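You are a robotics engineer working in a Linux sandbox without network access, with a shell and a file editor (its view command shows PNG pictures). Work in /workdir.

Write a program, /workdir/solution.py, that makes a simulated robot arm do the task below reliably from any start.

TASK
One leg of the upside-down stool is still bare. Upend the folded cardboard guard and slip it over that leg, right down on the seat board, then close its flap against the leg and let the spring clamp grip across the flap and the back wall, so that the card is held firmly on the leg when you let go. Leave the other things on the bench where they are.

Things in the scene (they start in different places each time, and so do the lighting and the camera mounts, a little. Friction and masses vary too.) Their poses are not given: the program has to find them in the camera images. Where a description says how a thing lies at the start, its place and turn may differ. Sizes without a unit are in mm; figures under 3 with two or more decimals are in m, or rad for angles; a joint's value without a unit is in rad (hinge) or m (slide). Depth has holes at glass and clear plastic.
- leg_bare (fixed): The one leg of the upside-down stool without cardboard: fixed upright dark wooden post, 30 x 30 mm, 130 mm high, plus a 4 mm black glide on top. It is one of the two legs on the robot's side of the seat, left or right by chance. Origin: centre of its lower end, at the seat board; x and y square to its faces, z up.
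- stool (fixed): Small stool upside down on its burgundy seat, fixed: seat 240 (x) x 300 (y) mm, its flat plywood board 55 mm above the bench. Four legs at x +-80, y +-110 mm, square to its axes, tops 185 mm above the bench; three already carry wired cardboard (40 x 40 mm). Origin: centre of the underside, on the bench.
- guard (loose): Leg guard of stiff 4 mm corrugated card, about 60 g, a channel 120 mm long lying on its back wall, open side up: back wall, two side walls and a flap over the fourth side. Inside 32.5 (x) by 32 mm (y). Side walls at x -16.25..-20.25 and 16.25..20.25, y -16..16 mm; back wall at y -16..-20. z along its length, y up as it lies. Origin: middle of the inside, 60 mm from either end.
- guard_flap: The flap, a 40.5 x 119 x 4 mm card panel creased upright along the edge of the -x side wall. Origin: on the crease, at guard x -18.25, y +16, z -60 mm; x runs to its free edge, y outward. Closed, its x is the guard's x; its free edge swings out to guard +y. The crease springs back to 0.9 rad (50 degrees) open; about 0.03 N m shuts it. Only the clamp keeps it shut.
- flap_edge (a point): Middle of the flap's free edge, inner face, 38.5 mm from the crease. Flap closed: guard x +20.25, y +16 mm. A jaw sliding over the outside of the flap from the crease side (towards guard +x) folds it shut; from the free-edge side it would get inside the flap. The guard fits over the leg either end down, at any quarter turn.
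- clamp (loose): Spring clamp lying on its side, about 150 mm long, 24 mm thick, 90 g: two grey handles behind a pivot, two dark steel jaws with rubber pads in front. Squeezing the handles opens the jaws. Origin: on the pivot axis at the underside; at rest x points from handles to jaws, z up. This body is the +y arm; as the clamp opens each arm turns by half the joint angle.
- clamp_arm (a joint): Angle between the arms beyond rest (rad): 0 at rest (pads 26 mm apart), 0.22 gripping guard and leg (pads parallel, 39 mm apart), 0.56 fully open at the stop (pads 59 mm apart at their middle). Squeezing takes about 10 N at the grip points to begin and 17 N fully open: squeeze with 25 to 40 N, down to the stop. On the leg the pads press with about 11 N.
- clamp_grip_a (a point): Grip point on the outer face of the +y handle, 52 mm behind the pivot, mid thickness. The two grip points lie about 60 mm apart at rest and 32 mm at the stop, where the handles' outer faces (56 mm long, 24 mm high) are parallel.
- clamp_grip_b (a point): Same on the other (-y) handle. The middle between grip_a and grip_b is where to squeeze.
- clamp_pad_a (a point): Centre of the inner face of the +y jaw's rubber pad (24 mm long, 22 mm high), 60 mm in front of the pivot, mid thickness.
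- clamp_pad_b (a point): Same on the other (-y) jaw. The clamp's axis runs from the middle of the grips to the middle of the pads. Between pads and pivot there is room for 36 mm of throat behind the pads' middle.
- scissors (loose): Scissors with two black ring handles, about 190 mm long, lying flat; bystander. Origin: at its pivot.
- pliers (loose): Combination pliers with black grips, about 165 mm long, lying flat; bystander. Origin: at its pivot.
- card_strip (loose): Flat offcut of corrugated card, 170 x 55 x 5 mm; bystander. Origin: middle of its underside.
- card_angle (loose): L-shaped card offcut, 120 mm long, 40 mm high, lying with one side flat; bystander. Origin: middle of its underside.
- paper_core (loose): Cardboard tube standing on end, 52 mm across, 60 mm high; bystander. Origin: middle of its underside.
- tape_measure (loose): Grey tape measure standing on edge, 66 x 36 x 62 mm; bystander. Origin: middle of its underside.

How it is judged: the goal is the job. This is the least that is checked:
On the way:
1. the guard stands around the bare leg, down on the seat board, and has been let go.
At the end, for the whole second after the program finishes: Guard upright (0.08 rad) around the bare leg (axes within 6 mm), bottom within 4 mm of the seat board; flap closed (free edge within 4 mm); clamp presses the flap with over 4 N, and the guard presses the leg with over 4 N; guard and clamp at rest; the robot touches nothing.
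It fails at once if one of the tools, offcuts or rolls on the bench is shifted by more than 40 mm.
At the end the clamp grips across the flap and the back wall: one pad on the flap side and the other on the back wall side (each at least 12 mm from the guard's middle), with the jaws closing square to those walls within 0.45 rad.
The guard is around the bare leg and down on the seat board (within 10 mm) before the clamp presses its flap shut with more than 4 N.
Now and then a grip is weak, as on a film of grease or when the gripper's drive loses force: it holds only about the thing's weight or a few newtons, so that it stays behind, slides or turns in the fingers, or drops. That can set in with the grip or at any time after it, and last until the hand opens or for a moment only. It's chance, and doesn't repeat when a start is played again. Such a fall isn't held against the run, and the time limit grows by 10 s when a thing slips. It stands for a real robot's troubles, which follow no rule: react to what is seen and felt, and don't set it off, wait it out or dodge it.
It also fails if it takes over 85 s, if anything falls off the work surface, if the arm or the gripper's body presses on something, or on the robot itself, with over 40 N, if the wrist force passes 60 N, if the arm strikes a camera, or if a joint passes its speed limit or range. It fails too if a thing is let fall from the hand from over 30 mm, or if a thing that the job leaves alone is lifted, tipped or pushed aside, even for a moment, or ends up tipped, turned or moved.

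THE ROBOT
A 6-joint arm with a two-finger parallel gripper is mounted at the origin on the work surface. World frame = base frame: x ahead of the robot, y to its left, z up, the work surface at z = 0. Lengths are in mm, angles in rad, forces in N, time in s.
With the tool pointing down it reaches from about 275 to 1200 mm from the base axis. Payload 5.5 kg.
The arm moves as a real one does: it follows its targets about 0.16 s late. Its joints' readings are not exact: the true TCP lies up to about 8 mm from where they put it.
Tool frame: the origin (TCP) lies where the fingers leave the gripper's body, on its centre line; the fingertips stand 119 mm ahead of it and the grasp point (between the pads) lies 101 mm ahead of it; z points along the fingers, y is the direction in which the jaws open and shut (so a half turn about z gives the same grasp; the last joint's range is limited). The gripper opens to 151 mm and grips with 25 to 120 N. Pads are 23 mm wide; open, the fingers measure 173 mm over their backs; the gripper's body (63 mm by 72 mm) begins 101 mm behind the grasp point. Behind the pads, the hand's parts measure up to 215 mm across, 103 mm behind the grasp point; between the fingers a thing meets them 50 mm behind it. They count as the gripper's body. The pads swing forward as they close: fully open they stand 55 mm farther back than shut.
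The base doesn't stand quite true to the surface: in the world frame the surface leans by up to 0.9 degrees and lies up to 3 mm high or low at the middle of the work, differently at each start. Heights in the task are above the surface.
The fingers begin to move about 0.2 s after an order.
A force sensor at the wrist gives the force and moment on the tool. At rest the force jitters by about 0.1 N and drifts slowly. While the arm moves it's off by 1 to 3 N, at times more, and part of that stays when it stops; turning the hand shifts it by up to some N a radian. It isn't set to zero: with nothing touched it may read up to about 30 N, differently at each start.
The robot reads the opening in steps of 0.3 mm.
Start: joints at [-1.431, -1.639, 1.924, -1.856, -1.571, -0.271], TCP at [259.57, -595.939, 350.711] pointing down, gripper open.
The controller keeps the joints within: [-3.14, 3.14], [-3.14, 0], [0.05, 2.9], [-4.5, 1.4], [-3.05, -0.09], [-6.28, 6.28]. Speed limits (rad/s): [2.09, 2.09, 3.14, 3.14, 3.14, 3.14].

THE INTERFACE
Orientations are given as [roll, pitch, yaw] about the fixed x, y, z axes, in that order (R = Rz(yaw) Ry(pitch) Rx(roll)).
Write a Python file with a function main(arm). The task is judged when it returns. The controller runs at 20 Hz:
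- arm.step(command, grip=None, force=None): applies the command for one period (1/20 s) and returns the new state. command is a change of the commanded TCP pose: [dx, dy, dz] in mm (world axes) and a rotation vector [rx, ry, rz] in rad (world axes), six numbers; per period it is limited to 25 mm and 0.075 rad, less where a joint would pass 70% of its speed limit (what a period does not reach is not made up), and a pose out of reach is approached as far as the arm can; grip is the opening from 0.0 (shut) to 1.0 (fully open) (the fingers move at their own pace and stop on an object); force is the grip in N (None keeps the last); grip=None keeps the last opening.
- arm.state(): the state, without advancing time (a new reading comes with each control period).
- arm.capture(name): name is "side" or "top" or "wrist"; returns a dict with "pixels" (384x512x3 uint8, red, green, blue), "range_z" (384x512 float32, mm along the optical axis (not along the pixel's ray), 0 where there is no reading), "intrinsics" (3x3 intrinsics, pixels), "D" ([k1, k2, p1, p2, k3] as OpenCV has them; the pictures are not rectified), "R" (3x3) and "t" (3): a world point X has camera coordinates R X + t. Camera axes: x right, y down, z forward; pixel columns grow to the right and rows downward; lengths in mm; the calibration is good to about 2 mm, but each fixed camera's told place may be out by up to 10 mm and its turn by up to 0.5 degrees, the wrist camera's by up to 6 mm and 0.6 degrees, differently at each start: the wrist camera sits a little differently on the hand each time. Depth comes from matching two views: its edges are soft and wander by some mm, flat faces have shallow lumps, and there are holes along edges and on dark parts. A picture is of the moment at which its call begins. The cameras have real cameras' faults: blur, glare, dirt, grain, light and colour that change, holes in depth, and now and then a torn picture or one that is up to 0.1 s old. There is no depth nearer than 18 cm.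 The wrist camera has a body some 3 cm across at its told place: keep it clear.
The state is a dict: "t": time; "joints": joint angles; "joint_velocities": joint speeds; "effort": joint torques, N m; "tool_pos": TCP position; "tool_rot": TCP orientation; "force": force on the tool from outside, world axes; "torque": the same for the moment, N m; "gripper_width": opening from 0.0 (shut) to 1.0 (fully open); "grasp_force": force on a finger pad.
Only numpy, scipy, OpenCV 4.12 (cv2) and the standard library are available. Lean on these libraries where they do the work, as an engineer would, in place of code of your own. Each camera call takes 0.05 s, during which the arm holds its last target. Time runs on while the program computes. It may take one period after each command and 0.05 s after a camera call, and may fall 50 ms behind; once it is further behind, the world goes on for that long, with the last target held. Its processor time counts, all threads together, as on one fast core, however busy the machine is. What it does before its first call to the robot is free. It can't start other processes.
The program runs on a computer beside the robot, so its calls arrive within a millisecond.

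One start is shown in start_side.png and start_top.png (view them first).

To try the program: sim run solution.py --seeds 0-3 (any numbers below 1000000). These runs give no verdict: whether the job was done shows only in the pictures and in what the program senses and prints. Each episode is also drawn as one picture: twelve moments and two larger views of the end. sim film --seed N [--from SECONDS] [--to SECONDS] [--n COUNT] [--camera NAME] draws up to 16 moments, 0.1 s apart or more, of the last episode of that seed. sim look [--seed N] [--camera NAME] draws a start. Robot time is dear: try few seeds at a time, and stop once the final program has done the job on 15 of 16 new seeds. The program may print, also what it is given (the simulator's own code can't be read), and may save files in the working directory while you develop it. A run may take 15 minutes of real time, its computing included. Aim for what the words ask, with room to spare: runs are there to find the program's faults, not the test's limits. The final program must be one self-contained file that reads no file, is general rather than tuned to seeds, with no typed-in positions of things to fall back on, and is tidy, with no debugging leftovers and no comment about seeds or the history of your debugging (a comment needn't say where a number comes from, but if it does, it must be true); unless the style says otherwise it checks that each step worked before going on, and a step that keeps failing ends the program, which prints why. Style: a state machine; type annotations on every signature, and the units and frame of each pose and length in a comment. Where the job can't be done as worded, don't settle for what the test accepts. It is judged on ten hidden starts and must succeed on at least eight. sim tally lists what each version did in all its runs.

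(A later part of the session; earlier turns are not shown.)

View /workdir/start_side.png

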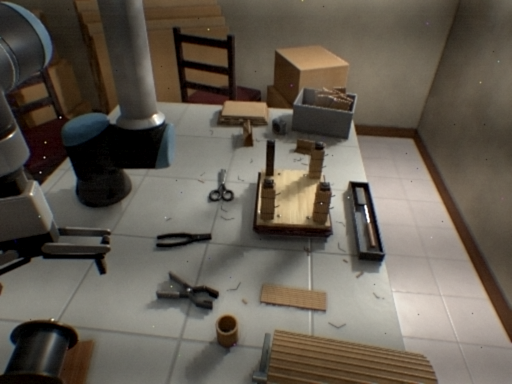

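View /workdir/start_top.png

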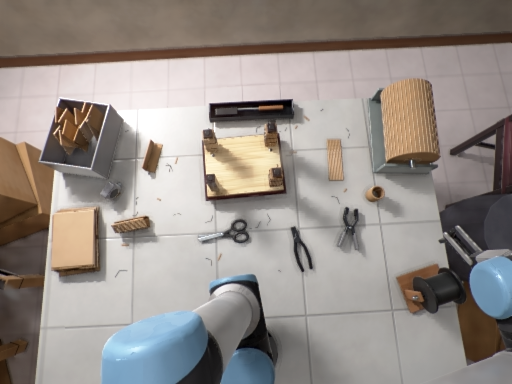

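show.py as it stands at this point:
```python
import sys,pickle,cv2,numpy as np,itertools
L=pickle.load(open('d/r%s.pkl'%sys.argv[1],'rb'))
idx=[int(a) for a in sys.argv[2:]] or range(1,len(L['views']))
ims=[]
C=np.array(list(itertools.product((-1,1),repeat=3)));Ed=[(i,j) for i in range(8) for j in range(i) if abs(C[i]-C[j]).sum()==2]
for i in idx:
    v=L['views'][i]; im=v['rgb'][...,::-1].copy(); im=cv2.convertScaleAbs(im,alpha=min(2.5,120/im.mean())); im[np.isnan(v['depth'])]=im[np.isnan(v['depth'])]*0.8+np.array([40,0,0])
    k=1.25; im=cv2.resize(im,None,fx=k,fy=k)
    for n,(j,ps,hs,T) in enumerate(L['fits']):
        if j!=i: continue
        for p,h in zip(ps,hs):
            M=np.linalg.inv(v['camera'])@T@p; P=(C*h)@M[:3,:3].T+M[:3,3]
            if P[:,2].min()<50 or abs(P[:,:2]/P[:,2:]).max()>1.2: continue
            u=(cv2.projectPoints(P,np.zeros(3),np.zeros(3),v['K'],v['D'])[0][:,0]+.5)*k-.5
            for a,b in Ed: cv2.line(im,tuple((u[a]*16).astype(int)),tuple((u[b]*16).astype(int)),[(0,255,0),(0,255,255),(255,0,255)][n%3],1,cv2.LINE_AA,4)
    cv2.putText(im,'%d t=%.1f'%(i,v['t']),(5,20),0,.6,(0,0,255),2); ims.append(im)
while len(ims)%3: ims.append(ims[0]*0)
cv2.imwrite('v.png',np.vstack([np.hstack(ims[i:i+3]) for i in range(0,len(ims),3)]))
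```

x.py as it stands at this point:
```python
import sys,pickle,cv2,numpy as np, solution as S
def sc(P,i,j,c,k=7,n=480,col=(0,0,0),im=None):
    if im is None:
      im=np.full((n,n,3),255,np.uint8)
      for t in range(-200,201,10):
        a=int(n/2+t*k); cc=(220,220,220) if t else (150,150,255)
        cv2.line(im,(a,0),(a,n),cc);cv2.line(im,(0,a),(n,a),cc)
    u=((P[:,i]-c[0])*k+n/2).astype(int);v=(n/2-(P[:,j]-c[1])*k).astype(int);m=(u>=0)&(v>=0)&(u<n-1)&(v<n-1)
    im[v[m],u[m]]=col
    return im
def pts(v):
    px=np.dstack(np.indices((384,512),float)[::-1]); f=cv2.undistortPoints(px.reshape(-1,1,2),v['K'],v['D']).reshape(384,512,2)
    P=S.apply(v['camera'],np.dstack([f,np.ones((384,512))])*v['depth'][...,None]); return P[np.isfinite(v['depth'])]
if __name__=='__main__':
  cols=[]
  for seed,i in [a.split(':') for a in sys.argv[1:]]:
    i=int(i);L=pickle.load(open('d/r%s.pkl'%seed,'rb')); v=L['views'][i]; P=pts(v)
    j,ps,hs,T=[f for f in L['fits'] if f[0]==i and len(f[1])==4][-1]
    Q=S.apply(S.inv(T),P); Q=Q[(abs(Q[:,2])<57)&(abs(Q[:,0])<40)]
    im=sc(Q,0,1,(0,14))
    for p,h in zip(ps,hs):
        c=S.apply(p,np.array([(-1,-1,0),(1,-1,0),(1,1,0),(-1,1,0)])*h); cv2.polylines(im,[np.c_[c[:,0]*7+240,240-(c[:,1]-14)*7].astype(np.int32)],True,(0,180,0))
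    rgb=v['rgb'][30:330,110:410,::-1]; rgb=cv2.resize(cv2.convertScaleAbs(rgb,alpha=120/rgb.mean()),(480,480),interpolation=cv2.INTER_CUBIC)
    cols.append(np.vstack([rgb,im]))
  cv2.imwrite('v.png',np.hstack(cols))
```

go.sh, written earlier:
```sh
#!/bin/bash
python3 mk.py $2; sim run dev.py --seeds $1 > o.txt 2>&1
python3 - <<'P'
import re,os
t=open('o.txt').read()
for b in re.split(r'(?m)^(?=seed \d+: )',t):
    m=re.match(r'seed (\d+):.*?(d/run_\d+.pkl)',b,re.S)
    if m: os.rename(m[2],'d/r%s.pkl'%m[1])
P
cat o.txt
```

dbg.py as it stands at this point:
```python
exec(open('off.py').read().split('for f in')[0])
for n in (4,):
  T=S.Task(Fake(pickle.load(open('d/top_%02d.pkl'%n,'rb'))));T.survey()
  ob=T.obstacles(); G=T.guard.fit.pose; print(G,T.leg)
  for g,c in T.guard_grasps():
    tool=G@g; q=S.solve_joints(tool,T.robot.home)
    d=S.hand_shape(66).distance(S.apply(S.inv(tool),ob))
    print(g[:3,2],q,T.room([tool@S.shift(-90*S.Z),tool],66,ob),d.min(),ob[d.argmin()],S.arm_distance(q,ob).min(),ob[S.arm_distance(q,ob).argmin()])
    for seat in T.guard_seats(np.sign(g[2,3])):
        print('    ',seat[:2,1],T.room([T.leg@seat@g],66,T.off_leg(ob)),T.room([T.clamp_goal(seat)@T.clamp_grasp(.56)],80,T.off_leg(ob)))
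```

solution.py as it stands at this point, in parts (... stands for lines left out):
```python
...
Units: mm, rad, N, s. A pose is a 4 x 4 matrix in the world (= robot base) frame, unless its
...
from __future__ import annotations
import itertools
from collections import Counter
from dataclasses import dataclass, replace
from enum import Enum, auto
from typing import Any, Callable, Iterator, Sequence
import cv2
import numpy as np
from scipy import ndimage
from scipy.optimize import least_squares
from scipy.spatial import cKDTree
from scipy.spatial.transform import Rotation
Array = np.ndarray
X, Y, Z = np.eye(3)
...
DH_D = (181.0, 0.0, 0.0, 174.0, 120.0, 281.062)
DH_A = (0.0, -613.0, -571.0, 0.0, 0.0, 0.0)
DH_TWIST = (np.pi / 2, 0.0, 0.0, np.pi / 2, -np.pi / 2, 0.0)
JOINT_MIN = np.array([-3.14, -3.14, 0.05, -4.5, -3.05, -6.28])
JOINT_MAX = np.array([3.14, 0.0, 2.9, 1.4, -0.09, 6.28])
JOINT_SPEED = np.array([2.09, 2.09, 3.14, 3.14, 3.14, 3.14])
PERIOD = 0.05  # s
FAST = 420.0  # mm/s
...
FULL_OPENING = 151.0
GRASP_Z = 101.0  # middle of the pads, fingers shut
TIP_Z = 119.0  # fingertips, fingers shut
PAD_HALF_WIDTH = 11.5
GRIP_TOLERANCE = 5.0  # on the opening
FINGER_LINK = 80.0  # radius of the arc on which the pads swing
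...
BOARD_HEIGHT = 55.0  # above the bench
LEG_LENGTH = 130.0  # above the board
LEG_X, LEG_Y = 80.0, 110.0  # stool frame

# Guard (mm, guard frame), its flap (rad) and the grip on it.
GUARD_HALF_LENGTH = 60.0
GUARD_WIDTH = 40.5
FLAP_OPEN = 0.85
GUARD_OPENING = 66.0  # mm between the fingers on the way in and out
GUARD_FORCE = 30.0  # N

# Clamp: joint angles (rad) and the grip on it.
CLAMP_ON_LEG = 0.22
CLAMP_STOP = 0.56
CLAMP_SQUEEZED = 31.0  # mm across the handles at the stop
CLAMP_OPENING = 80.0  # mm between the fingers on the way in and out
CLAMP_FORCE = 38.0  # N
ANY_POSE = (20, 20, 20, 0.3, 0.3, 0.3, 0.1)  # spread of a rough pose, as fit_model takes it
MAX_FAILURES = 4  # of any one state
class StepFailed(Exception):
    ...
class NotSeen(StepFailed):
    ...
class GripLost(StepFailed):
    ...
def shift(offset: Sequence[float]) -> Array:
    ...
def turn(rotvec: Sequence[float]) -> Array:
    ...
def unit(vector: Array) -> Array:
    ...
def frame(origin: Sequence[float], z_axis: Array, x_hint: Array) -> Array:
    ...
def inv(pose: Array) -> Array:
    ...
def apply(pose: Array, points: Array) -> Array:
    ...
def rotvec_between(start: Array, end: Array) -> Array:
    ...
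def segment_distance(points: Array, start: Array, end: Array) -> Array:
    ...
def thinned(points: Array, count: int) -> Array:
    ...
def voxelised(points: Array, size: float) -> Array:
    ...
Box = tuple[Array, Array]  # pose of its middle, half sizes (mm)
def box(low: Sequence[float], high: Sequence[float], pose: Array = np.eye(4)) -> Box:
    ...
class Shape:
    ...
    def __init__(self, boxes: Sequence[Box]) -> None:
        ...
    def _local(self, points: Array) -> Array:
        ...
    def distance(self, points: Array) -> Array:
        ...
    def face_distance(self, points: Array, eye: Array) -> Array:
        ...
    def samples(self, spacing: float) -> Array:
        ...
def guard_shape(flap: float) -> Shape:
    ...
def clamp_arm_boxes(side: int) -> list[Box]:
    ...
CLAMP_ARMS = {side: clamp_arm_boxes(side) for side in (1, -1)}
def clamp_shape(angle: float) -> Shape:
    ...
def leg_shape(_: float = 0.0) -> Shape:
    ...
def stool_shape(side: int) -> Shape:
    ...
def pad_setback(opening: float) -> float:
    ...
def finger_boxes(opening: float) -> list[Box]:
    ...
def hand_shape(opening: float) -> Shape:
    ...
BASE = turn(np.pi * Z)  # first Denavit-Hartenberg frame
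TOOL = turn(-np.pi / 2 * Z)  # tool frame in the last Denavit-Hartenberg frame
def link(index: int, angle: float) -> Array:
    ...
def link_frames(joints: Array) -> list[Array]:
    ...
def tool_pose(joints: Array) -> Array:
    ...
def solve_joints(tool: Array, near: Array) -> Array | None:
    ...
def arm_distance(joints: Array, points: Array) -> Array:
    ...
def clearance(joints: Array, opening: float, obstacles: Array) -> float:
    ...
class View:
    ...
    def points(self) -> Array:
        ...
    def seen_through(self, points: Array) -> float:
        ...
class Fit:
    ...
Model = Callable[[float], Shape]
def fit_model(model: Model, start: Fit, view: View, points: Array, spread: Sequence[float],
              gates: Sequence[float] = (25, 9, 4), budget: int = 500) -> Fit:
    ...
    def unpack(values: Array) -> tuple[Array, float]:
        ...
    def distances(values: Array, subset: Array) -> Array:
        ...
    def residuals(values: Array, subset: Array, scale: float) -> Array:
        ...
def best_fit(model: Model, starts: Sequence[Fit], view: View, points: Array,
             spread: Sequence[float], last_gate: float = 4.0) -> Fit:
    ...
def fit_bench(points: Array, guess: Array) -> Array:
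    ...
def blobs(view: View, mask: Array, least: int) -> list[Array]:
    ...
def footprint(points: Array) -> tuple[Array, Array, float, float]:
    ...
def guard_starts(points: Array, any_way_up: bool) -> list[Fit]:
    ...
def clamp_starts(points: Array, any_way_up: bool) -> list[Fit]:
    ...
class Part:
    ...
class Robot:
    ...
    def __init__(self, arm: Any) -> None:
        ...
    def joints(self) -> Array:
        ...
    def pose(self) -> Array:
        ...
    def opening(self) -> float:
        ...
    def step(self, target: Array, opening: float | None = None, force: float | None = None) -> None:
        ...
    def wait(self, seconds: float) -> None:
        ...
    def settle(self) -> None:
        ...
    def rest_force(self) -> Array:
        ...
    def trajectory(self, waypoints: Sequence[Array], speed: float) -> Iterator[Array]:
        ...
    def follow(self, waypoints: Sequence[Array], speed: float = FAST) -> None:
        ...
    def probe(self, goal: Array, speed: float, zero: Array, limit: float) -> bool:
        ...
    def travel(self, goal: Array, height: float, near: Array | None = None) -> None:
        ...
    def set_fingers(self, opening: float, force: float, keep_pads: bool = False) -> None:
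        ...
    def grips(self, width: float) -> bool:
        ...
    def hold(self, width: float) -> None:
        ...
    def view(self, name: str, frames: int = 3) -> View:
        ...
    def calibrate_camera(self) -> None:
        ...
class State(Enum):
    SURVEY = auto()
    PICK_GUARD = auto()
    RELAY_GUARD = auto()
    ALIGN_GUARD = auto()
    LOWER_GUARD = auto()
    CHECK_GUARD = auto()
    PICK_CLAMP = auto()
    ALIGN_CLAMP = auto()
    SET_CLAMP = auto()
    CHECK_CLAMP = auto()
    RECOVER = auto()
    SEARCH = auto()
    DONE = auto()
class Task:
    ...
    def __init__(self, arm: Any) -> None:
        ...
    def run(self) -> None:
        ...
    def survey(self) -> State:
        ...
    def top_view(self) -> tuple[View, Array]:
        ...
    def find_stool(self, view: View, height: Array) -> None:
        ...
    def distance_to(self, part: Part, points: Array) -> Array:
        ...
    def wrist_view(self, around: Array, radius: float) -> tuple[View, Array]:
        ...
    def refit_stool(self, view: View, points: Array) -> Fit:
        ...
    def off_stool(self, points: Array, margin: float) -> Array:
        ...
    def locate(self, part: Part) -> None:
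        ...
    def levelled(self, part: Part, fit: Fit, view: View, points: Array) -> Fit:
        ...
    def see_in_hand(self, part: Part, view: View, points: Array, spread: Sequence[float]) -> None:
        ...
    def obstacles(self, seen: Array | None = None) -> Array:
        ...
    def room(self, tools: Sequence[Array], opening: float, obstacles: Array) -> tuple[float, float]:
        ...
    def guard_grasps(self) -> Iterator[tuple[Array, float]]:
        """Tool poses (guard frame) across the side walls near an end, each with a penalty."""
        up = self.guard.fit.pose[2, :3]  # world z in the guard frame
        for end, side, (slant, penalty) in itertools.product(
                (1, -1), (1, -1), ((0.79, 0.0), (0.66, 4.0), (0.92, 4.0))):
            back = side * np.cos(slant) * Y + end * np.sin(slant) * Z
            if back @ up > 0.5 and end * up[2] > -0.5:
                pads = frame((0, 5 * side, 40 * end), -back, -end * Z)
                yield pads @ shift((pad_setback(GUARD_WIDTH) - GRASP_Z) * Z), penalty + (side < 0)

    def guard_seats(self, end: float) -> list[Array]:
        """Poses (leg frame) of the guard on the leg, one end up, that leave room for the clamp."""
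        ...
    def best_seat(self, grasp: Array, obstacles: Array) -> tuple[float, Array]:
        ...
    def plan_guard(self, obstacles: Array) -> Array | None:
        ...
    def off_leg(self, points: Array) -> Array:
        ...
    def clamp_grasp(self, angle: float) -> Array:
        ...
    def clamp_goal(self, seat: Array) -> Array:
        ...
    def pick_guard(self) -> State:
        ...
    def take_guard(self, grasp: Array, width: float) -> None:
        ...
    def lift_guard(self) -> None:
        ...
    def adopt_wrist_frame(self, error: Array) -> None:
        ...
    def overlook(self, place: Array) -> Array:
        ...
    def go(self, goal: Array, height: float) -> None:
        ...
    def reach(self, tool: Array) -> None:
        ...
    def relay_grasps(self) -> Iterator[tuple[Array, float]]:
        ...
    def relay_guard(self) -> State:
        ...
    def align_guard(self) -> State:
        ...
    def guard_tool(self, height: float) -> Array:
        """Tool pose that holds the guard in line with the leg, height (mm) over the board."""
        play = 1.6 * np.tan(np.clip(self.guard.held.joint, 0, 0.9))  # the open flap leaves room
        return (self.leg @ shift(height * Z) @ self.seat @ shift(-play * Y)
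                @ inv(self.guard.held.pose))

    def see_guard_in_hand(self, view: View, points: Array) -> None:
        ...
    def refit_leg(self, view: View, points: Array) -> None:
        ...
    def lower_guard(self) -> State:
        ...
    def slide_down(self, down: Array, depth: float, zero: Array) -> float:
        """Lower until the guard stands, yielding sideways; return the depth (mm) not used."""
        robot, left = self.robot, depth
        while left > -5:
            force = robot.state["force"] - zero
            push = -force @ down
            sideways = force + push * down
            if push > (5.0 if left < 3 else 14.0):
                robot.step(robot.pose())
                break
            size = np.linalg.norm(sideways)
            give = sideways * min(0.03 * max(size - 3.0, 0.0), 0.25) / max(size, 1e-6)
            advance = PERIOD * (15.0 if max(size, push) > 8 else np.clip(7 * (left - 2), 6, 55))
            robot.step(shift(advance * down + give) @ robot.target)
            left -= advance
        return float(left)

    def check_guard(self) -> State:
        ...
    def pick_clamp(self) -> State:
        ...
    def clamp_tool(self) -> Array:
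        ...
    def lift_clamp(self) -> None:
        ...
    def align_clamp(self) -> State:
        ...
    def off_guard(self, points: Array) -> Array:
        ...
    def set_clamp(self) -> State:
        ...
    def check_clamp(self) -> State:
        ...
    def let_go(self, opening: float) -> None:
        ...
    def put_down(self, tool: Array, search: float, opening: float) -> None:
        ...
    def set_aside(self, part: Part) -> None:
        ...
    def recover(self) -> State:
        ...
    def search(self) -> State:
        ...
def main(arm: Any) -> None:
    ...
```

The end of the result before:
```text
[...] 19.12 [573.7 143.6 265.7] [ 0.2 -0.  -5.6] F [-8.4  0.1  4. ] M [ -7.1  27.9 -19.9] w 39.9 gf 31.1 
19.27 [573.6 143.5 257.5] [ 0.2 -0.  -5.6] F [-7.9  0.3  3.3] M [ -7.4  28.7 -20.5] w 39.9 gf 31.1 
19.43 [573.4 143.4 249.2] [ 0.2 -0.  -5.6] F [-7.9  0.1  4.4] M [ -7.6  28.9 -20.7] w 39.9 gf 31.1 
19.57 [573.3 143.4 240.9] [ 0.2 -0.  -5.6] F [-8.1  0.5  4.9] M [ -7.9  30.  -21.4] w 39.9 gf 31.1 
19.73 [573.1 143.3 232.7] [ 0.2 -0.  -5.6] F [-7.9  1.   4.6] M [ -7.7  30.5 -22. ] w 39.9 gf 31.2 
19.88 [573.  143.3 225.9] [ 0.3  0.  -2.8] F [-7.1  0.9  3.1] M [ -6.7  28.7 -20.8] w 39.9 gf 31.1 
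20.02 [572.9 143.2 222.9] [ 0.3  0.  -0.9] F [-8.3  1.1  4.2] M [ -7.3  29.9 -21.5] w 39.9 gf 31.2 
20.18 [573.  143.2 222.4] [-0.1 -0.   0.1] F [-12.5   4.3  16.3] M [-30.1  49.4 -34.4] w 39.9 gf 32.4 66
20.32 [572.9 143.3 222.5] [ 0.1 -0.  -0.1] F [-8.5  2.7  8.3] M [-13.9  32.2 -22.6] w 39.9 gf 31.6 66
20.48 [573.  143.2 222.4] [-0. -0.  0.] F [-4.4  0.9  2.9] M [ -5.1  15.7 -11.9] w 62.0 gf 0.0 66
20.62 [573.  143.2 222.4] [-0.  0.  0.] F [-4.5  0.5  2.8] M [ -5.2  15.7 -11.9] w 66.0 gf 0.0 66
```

```bash
cd /workdir; python3 - <<'E'
s=open('solution.py').read()
def rep(a,b):
    global s
    assert a in s,a
    s=s.replace(a,b)
rep("self.seat @ shift(-play * Y)\n","self.seat @ shift((-FLAP_BIAS, -play, 0))\n")
rep("GUARD_OPENING = 66.0","FLAP_BIAS = 0.75  # a fit seen from the flap side lies this far towards the crease\nGUARD_OPENING = 66.0")
rep('''            if back @ up > 0.5 and end * up[2] > -0.5:
                pads = frame((0, 5 * side, 40 * end), -back, -end * Z)
                yield pads @ shift((pad_setback(GUARD_WIDTH) - GRASP_Z) * Z), penalty + (side < 0)
''','''            if back @ up > 0.5 and end * up[2] > -0.5:
                pads = frame((0, 5 * side, 40 * end), -back, -end * Z)
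                folds_flap = end < 0  # at that end the pad pinches the flap half shut
                yield (pads @ shift((pad_setback(GUARD_WIDTH) - GRASP_Z) * Z),
                       penalty + (side < 0) + 2 * folds_flap)
''')
rep("(5.0 if left < 3 else 14.0)","(5.5 if left < 6 else 14.0)")
rep("np.clip(7 * (left - 2), 6, 55)","np.clip(7 * (left - 4), 6, 55)")
open('solution.py','w').write(s)
E
cat > inj.sh <<'E'
#!/bin/bash
# seeds state delay duration width
cat > inj.py <<P
def setup(T):
    st={'t0':None,'g':None,'on':False}
    f=getattr(T,'$2')
    def wrapped():
        if st['t0'] is None: st['t0']=T.robot.state['t']+$3
        return f()
    setattr(T,'$2',wrapped)
    def hook(grip,force):
        if grip is not None: st['g']=grip
        t=T.robot.state['t']
        if st['t0'] is not None and st['t0']<=t<st['t0']+$4 and st['g']<0.4:
            st['on']=True; return $5/151,force
        if st['on']:
            st['on']=False; st['t0']=-99; return st['g'],force
        return grip,force
    T.robot.arm.hook=hook
P
./go.sh $1 inj.py | grep -v "d/run\|drawn\|printed\|fit <\|fit leg"
E
chmod +x inj.sh; ./inj.sh 12-15 align_guard 1.3 0.3 52
```

```text
seed 12: ran (56.86 s, 2.86 s of it while the program computed)
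  peaks (forces smoothed over 0.04 s; joint_speed as a share of its limit): {'wrist_N': 10.14, 'joint_speed': 0.58}
      0.0 s  SURVEY
      1.0 s  PICK_GUARD
          fit guard_shape d [-9.1  -9.34  5.28] deg [-0.82  1.61  1.63] j 0.81 n 3411 q 0.98
          fit guard_shape d [ 0.    0.43 -0.03] deg [-0.01 -0.19  0.09] j 0.83 n 3376 q 0.97
      7.7 s  ALIGN_GUARD
      9.3 s  ALIGN_GUARD failed: the grip gave way (opening 46 mm)
      9.3 s  RECOVER
     11.4 s  SEARCH
          fit guard_shape d [ 0.    0.56 -0.92] deg [ 1.13 -0.56  8.14] j 0.62 n 330 q 0.79
     14.9 s  PICK_GUARD
          fit guard_shape d [ 1.26 -1.44 -2.22] deg [ 1.46  2.1  -6.96] j 0.80 n 4442 q 0.98
          fit guard_shape d [ 0.13  0.5  -0.06] deg [ 0.   -0.1   0.11] j 0.84 n 4396 q 0.96
    replan (np.float64(0.0), np.float64(0.1666908279521523))
          fit guard_shape d [ 1.53 -0.03  8.84] deg [-0.62  0.04  3.07] j 0.81 n 3575 q 0.99
          fit guard_shape d [-0.18  0.24  0.04] deg [ 0.07 -0.01  0.18] j 0.84 n 3552 q 0.98
     26.7 s  ALIGN_GUARD
          fit guard_shape d [-1.4  -1.37  0.01] deg [ 0.22 -1.38  0.19] j 0.27 n 8615 q 0.99
          fit guard_shape d [-0.52 -0.07  1.58] deg [ 0.04 -0.03  0.17] j 0.26 n 8648 q 1.00
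     31.5 s  LOWER_GUARD
     38.1 s  CHECK_GUARD
          fit guard_shape d [ 0.68 -1.53  0.39] deg [ 0.11 -0.14  1.87] j 0.83 n 3930 q 0.99
     38.8 s  PICK_CLAMP
          fit clamp_shape d [5.87 1.41 4.39] deg [-1.29  1.84 -0.18] j 0.01 n 3538 q 0.98
          fit clamp_shape d [ 0.02 -0.07  0.06] deg [-0.05  0.96 -0.03] j 0.01 n 3473 q 0.97
     46.1 s  ALIGN_CLAMP
          fit clamp_shape d [ 1.66 -0.19 -0.83] deg [0.16 0.63 0.28] j 0.58 n 4968 q 0.97
     50.9 s  SET_CLAMP
     54.1 s  CHECK_CLAMP
          fit clamp_shape d [-2.69 -2.59 -1.86] deg [-0.31 -0.56 -2.66] j 0.21 n 1881 q 0.95
    FINAL 0.7990805166523245 -0.4230620134696328 1.0590087511500794 0.20960906046401184 [ 1.    0.05 -0.01]
    Done: the guard is clamped on the leg.
    cam [ 1.68 -0.01 -5.24] top [8.57 6.01 8.94] t 55.075
seed 13: ran (25.85 s, 2.55 s of it while the program computed)
  peaks (forces smoothed over 0.04 s; joint_speed as a share of its limit): {'wrist_N': 4.45, 'joint_speed': 0.35}
      0.0 s  SURVEY
      1.0 s  PICK_GUARD
          fit guard_shape d [-12.1  -12.68   8.49] deg [0.01 0.86 3.4 ] j 0.79 n 3337 q 0.98
          fit guard_shape d [-0.15  0.1  -0.16] deg [0.02 0.04 0.14] j 0.84 n 3277 q 0.96
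      7.8 s  ALIGN_GUARD
      9.4 s  ALIGN_GUARD failed: the grip gave way (opening 46 mm)
      9.4 s  RECOVER
     11.5 s  SEARCH
          fit guard_shape d [ 0.63 -1.1   2.07] deg [ 1.29 -0.47  7.5 ] j 0.85 n 492 q 0.93
     14.9 s  PICK_GUARD
          fit guard_shape d [ 3.   -2.78 -3.74] deg [-0.36  0.21  4.72] j 0.81 n 4370 q 0.99
          fit guard_shape d [-0.05 -0.51  0.74] deg [0.08 0.03 0.05] j 0.82 n 4288 q 0.97
    replan False
     18.6 s  RELAY_GUARD
     18.6 s  RELAY_GUARD failed: the guard lies where the hand cannot take it
     18.6 s  RECOVER
     19.8 s  PICK_GUARD
          fit guard_shape d [-0.    0.48 -0.52] deg [-0.22  0.04 -0.05] j 0.79 n 4376 q 0.99
          fit guard_shape d [-0.01 -0.04  0.  ] deg [-0.03  0.    0.  ] j 0.79 n 4358 q 0.98
    replan False
     20.5 s  RELAY_GUARD
     20.5 s  RELAY_GUARD failed: the guard lies where the hand cannot take it
     20.5 s  RECOVER
     21.5 s  PICK_GUARD
          fit guard_shape d [-0.03 -1.33  0.16] deg [ 0.05 -0.01  1.12] j 0.81 n 4374 q 0.98
          fit guard_shape d [0.07 0.29 0.28] deg [-0.32  0.04  0.09] j 0.83 n 4320 q 0.97
    replan False
     22.3 s  RELAY_GUARD
     22.3 s  RELAY_GUARD failed: the guard lies where the hand cannot take it
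     22.3 s  RECOVER
     23.3 s  PICK_GUARD
          fit guard_shape d [-0.04 -0.05  0.24] deg [0.08 0.18 1.  ] j 0.81 n 4360 q 0.98
          fit guard_shape d [-0.04 -0.07  0.57] deg [0.31 0.08 0.07] j 0.83 n 4312 q 0.97
    replan False
     24.1 s  RELAY_GUARD
     24.1 s  RELAY_GUARD failed: the guard lies where the hand cannot take it
    Giving up: RELAY_GUARD keeps failing (the guard lies where the hand cannot take it).
    cam [ 0.09  4.34 -3.14] top [13.43  6.66 12.38] t 24.075
seed 14: ran (64.69 s, 3.14 s of it while the program computed)
  peaks (forces smoothed over 0.04 s; joint_speed as a share of its limit): {'wrist_N': 11.42, 'joint_speed': 0.56}
      0.0 s  SURVEY
      0.9 s  PICK_GUARD
          fit guard_shape d [-0.24 -9.3  -0.35] deg [ 0.38 -0.33  2.58] j 0.81 n 3274 q 0.98
          fit guard_shape d [-0.01  0.28 -0.07] deg [ 0.01 -0.11  0.11] j 0.84 n 3241 q 0.97
      7.2 s  ALIGN_GUARD
      8.8 s  ALIGN_GUARD failed: the grip gave way (opening 46 mm)
      8.8 s  RECOVER
     10.9 s  SEARCH
          fit guard_shape d [ 0.16  0.07 -0.12] deg [ 1.19  0.2  -0.78] j 0.83 n 476 q 0.89
     14.2 s  PICK_GUARD
          fit guard_shape d [-0.5   7.57 -4.02] deg [ 0.27 -1.31 -8.76] j 1.00 n 7883 q 0.99
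          fit guard_shape d [-0.17 -0.62 -0.18] deg [ 0.05 -0.   -0.25] j 0.94 n 7811 q 0.98
    replan False
     17.2 s  RELAY_GUARD
          fit guard_shape d [ 3.52 -2.91  0.47] deg [ 0.12  0.18 -2.53] j 0.94 n 5726 q 0.98
          fit guard_shape d [0.03 0.15 0.13] deg [ 0.03  0.05 -0.08] j 0.91 n 5644 q 0.96
     29.3 s  PICK_GUARD
          fit guard_shape d [ 0.8  -0.44 -3.86] deg [-0.25 -0.32  2.  ] j 0.81 n 3419 q 0.98
          fit guard_shape d [-0.01  0.25  0.06] deg [-0.05 -0.2   0.1 ] j 0.84 n 3393 q 0.97
     35.3 s  ALIGN_GUARD
          fit guard_shape d [-0.3  -0.25 -0.12] deg [-0.3   0.39  0.3 ] j 0.73 n 7622 q 1.00
          fit guard_shape d [-0.23 -0.13 -1.32] deg [ 0.06 -0.09  0.29] j 0.72 n 7631 q 0.99
     40.5 s  LOWER_GUARD
     45.8 s  CHECK_GUARD
          fit guard_shape d [ 0.7  -1.34  0.76] deg [-0.08  0.2   2.68] j 0.86 n 3606 q 0.97
     46.5 s  PICK_CLAMP
          fit clamp_shape d [  0.82 -14.53   0.71] deg [ 0.03  1.76 -1.05] j 0.01 n 3143 q 0.97
          fit clamp_shape d [ 0.51  0.1  -0.12] deg [ 0.07  0.79 -0.17] j 0.01 n 3097 q 0.96
     53.9 s  ALIGN_CLAMP
          fit clamp_shape d [ 0.56 -0.44 -0.51] deg [-0.02  0.6  -0.16] j 0.57 n 5965 q 0.97
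     58.8 s  SET_CLAMP
     62.0 s  CHECK_CLAMP
          fit clamp_shape d [-3.13  0.11 -2.12] deg [-0.16  0.05  0.03] j 0.24 n 1918 q 0.96
    FINAL 1.314128446082492 0.07624980436423823 -3.0802313708615543 0.24101718191495758 [ 1.  0. -0.]
    Done: the guard is clamped on the leg.
    cam [-2.53  2.02 -2.57] top [ 0.29 -0.49  9.01] t 62.9917
seed 15: ran (80.75 s, 3.05 s of it while the program computed)
  peaks (forces smoothed over 0.04 s; joint_speed as a share of its limit): {'wrist_N': 10.16, 'joint_speed': 0.48}
      0.0 s  SURVEY
      0.9 s  PICK_GUARD
          fit guard_shape d [ -2.72 -10.59   6.  ] deg [-1.18  0.85  1.46] j 0.82 n 3107 q 0.95
          fit guard_shape d [-1.34 -1.82 -0.08] deg [-0.04  0.07  0.1 ] j 0.83 n 3090 q 0.97
      7.7 s  ALIGN_GUARD
      9.2 s  ALIGN_GUARD failed: the grip gave way (opening 46 mm)
      9.2 s  RECOVER
     11.4 s  SEARCH
          fit guard_shape d [-0.3  -0.13  0.77] deg [ 1.97 -1.32  0.91] j 0.79 n 474 q 0.96
     14.8 s  PICK_GUARD
          fit guard_shape d [-0.95 -4.07 -3.31] deg [1.11 0.1  2.67] j 0.82 n 8213 q 0.99
          fit guard_shape d [-0.02  0.2   0.37] deg [-0.07  0.    0.09] j 0.84 n 8173 q 0.99
    replan False
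     19.1 s  RELAY_GUARD
          fit guard_shape d [-0.59  0.3   1.4 ] deg [-0.23 -0.29  0.4 ] j 0.83 n 11181 q 1.00
          fit guard_shape d [-0.01 -0.24 -0.25] deg [0.08 0.04 0.05] j 0.85 n 11140 q 0.99
     30.0 s  PICK_GUARD
          fit guard_shape d [ 0.06  2.68 -1.74] deg [0.17 0.13 0.55] j 0.81 n 7868 q 1.00
          fit guard_shape d [-0.   -0.05  0.59] deg [-0.08 -0.03  0.03] j 0.81 n 7851 q 0.99
    replan False
     33.4 s  RELAY_GUARD
          fit guard_shape d [-0.58 -3.23 -0.41] deg [-0.04 -0.39  1.08] j 0.81 n 12812 q 0.99
          fit guard_shape d [-0.06 -0.1   0.16] deg [ 0.06 -0.    0.08] j 0.84 n 12782 q 0.99
     45.7 s  PICK_GUARD
          fit guard_shape d [-4.71  0.56 -4.92] deg [ 0.65 -0.54  0.22] j 0.82 n 3300 q 0.97
          fit guard_shape d [-0.65 -0.8   0.28] deg [-0.03  0.69  0.09] j 0.83 n 3273 q 0.96
     52.0 s  ALIGN_GUARD
          fit guard_shape d [-0.58 -2.47  0.44] deg [-2.79  0.3   0.02] j 0.40 n 8274 q 0.99
          fit guard_shape d [-0.31 -0.09 -1.54] deg [ 0.02 -0.12  0.05] j 0.40 n 8271 q 0.99
     56.7 s  LOWER_GUARD
     62.1 s  CHECK_GUARD
          fit guard_shape d [-0.17 -2.58  0.06] deg [-0.08  0.12  1.06] j 0.85 n 3751 q 0.98
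     62.8 s  PICK_CLAMP
          fit clamp_shape d [-2.36  4.35  4.3 ] deg [ 1.05  2.33 -0.02] j 0.01 n 3410 q 0.99
          fit clamp_shape d [0.1  0.39 0.01] deg [0.05 0.9  0.09] j 0.00 n 3329 q 0.96
     70.5 s  ALIGN_CLAMP
          fit clamp_shape d [ 1.72 -0.2  -1.11] deg [ 0.06  0.69 -0.06] j 0.57 n 5609 q 0.97
     74.9 s  SET_CLAMP
     78.1 s  CHECK_CLAMP
          fit clamp_shape d [-5.89 -0.04 -0.95] deg [ 0.02 -0.04  0.07] j 0.23 n 1868 q 0.97
    FINAL -1.1385329675951255 -0.12522121040639225 -1.6325188099892216 0.22760198936544754 [ 1. -0.  0.]
    Done: the guard is clamped on the leg.
    cam [ 0.43 -4.61 -5.31] top [ 5.08  5.28 12.37] t 79.1
4 run
```

```bash
cd /workdir; python3 show.py 13 3 4 5; cp v.png v2.png; python3 show.py 15 3 4 5 6 7 8; cp v.png v3.png; python3 show.py 12 3 4 5; python3 -c "
import cv2,numpy as np
cv2.imwrite('v.png',np.vstack([cv2.imread(f) for f in ('v2.png','v.png','v3.png')]))"; ls -t pics | head -4
```

View /workdir/v.png

```text
film_41_15.png
film_41_14.png
film_41_13.png
film_41_12.png
```

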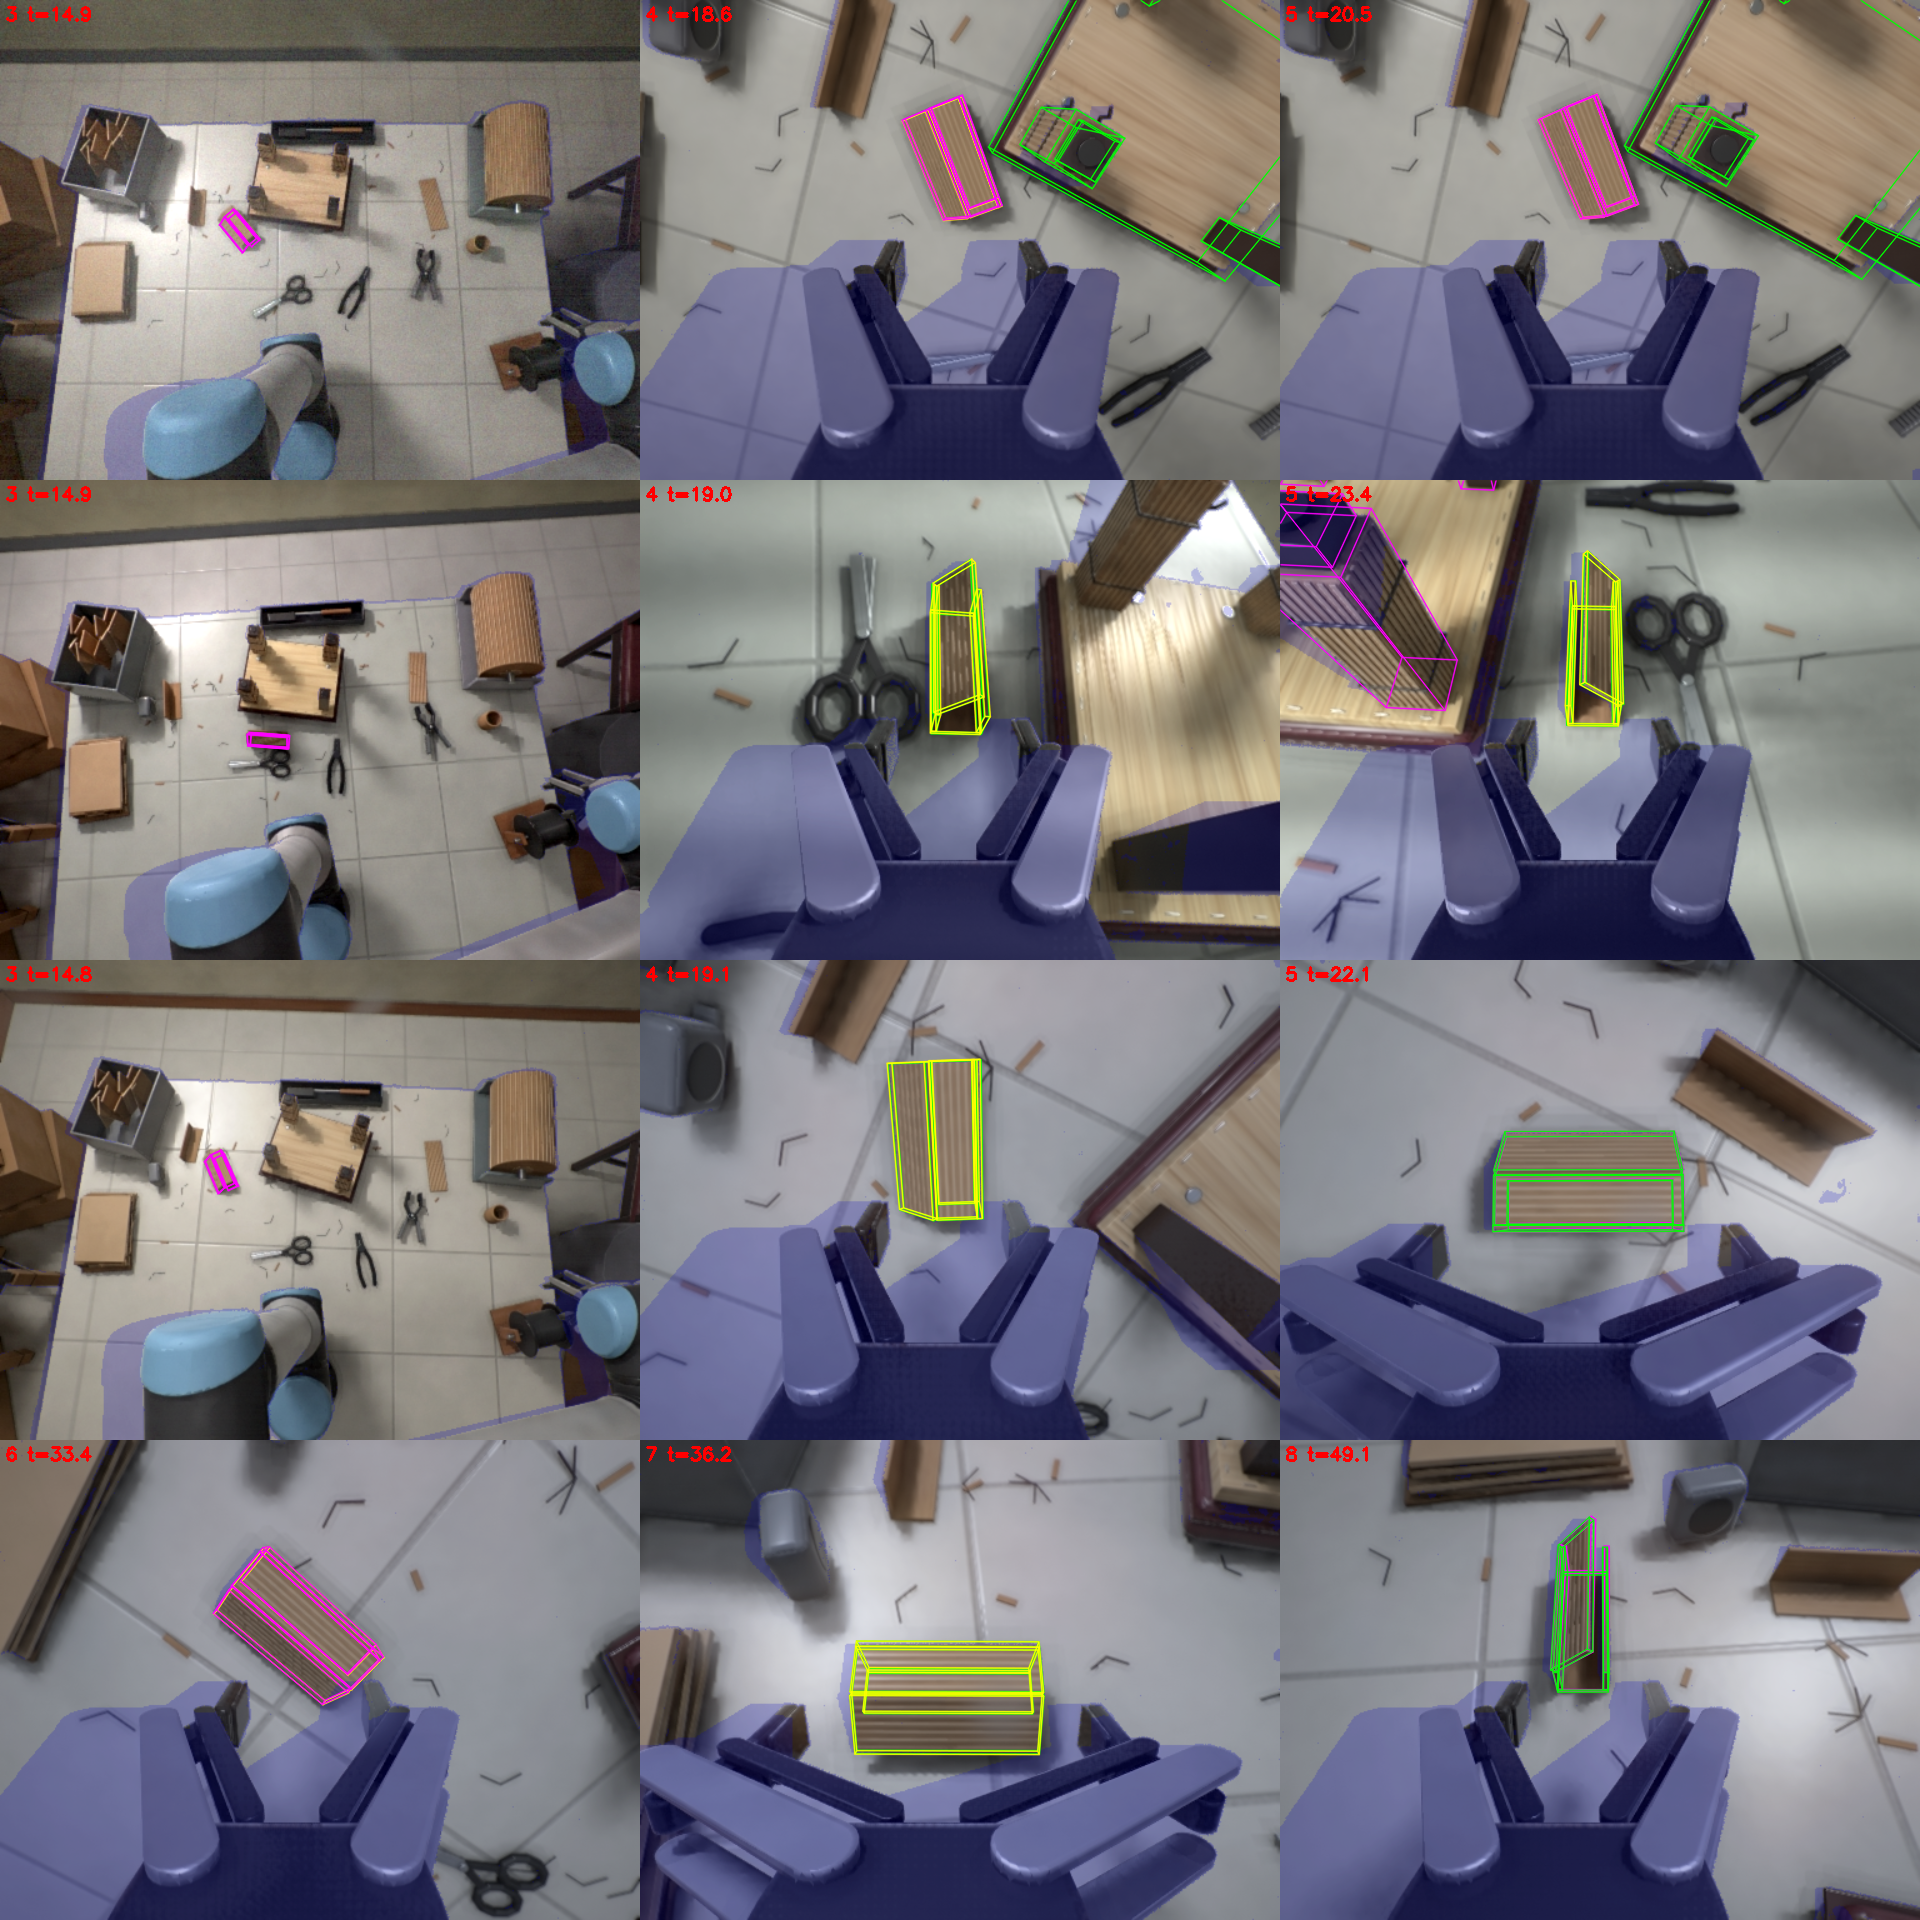

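```bash
cd /workdir; cat > dbg.py <<'E'
exec(open('off.py').read().split('for f in')[0])
from x import pts
for n,i,err in ((13,4,[13.43,6.66,12.38]),(15,4,[5.08,5.28,12.37])):
  T=S.Task(Fake(pickle.load(open('d/top_%02d.pkl'%n,'rb'))));T.survey()
  L=pickle.load(open('d/r%d.pkl'%n,'rb'))
  T.guard.fit=S.Fit([f for f in L['fits'] if f[0]==2][-1][3],.84); T.adopt_wrist_frame(np.array(err))
  T.guard.fit=S.Fit([f for f in L['fits'] if f[0]==i and len(f[1])==4][-1][3],.84)
  v=L['views'][i]
  T.robot.view=lambda *a:S.View(v['depth'],None,v['camera'],v['K'],v['D']); S.View.points=lambda s:pts(v) if s.grid is None else s.grid[np.isfinite(s.depth)]
  T.robot.state=dict(T.robot.state,joints=S.solve_joints(v['tool'],T.robot.home),gripper_width=66/151)
  T.locate(T.guard); ob=T.obstacles(T.surroundings); G=T.guard.fit.pose; print(G,T.guard.spot)
  def why(tool,w):
    q=S.solve_joints(tool,T.robot.home)
    if q is None: return 'noik'
    l=S.apply(S.inv(tool),ob); d=S.hand_shape(w).distance(l)
    return '%.1f hand %.1f'%(S.clearance(q,w,ob),d.min()),l[d.argmin()].round(),ob[d.argmin()].round()
  for g,w in T.relay_grasps():
    print(g[:3,2],g[:3,0],why(G@g,w+18))
    for flip in (0,np.pi):
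        t=T.guard.spot@S.turn(flip*S.Y)@g
        if t[2,2]<-.55: print('      ',t[2,2].round(2),why(t,w+18))
E
python3 dbg.py
```

```text
[[ -0.01  -0.65   0.76 593.04]
 [ -0.     0.76   0.65 205.57]
 [ -1.     0.01  -0.01  13.45]
 [  0.     0.     0.     1.  ]] [[  0.99   0.02  -0.1  470.19]
 [ -0.1   -0.01  -0.99 398.92]
 [ -0.02   1.    -0.01  16.21]
 [  0.     0.     0.     1.  ]]
[ 0.73 -0.69  0.  ] [-0.69 -0.73  0.  ] ('29.3 hand 29.3', array([-47., -79.,  52.]), array([621., 294.,   6.]))
       -0.7 ('0.0 hand 0.0', array([-5., 72., 79.]), array([475., 471.,  17.]))
       -0.67 ('0.0 hand 0.0', array([ -6., -71.,  70.]), array([486., 469.,  24.]))
[ 0.92 -0.4   0.  ] [-0.4  -0.92  0.  ] ('33.1 hand 33.1', array([131.,   9., -44.]), array([636., 144., 183.]))
[ 1.   -0.01  0.  ] [-0.01 -1.    0.  ] ('0.0 hand 0.0', array([ 89.,  21., -76.]), array([636., 125., 173.]))
[0.92 0.38 0.  ] [ 0.38 -0.92  0.  ] ('0.0 hand 0.0', array([ 38.,  34., -43.]), array([620., 123., 116.]))
[0.74 0.68 0.  ] [ 0.68 -0.74  0.  ] ('0.0 hand 0.0', array([ 32.,  34., -10.]), array([620., 123.,  64.]))
[ 0.73 -0.69  0.  ] [0.69 0.73 0.  ] ('8.2 hand 8.2', array([128.,  10., -73.]), array([475., 360.,  44.]))
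       -0.7 ('0.0 hand 0.0', array([  5., -72.,  79.]), array([475., 471.,  17.]))
       -0.67 ('0.0 hand 0.0', array([ 6., 71., 70.]), array([486., 469.,  24.]))
[ 0.92 -0.4   0.  ] [0.4  0.92 0.  ] ('40.3 hand 40.3', array([52., 79., 70.]), array([621., 294.,   6.]))
[ 1.   -0.01  0.  ] [0.01 1.   0.  ] ('14.5 hand 14.5', array([-54.,  -3., -42.]), array([627., 163., 139.]))
[0.92 0.38 0.  ] [-0.38  0.92  0.  ] ('0.0 hand 0.0', array([-38., -34., -43.]), array([620., 123., 116.]))
[0.74 0.68 0.  ] [-0.68  0.74  0.  ] ('0.0 hand 0.0', array([-32., -34., -10.]), array([620., 123.,  64.]))
[[ -0.02  -0.44   0.9  625.82]
 [  0.01   0.9    0.44 281.83]
 [ -1.     0.01  -0.01  13.55]
 [  0.     0.     0.     1.  ]] [[  1.     0.01  -0.07 480.91]
 [ -0.07  -0.    -1.   374.19]
 [ -0.01   1.    -0.    14.61]
 [  0.     0.     0.     1.  ]]
[ 0.72 -0.69  0.  ] [-0.69 -0.72  0.  ] ('30.7 hand 34.8', array([ -50., -118.,    7.]), array([695., 408.,  37.]))
       -0.7 ('0.0 hand 0.0', array([-8., 69., 74.]), array([482., 443.,  21.]))
       -0.68 ('0.0 hand 0.0', array([  2., -79.,  73.]), array([499., 452.,  14.]))
[ 0.92 -0.4   0.  ] [-0.4  -0.92  0.  ] ('48.6 hand 48.6', array([ -51., -124.,   71.]), array([715., 379.,   5.]))
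[ 1.   -0.01  0.  ] [-0.01 -1.    0.  ] ('32.9 hand 32.9', array([142.,  59., -69.]), array([638., 129., 167.]))
[0.93 0.38 0.  ] [ 0.38 -0.93  0.  ] ('0.3 hand 0.3', array([103.,  35., -89.]), array([665., 125., 134.]))
[0.74 0.67 0.  ] [ 0.67 -0.74  0.  ] ('0.0 hand 0.0', array([  20.,   65., -150.]), array([643., 104., 175.]))
[ 0.72 -0.69  0.  ] [0.69 0.72 0.  ] ('0.0 hand 0.0', array([120.,  32., -78.]), array([570., 468.,  53.]))
       -0.7 ('0.0 hand 0.0', array([  8., -69.,  74.]), array([482., 443.,  21.]))
       -0.68 ('0.0 hand 0.0', array([-2., 79., 73.]), array([499., 452.,  14.]))
[ 0.92 -0.4   0.  ] [0.4  0.92 0.  ] ('48.6 hand 48.6', array([ 51., 124.,  71.]), array([715., 379.,   5.]))
[ 1.   -0.01  0.  ] [0.01 1.   0.  ] ('56.2 hand 56.2', array([65., 67., 96.]), array([657., 370.,   1.]))
[0.93 0.38 0.  ] [-0.38  0.93  0.  ] ('12.0 hand 12.0', array([ -71.,  -65., -120.]), array([632., 128., 175.]))
[0.74 0.67 0.  ] [-0.67  0.74  0.  ] ('0.0 hand 0.0', array([ -20.,  -65., -150.]), array([643., 104., 175.]))
```

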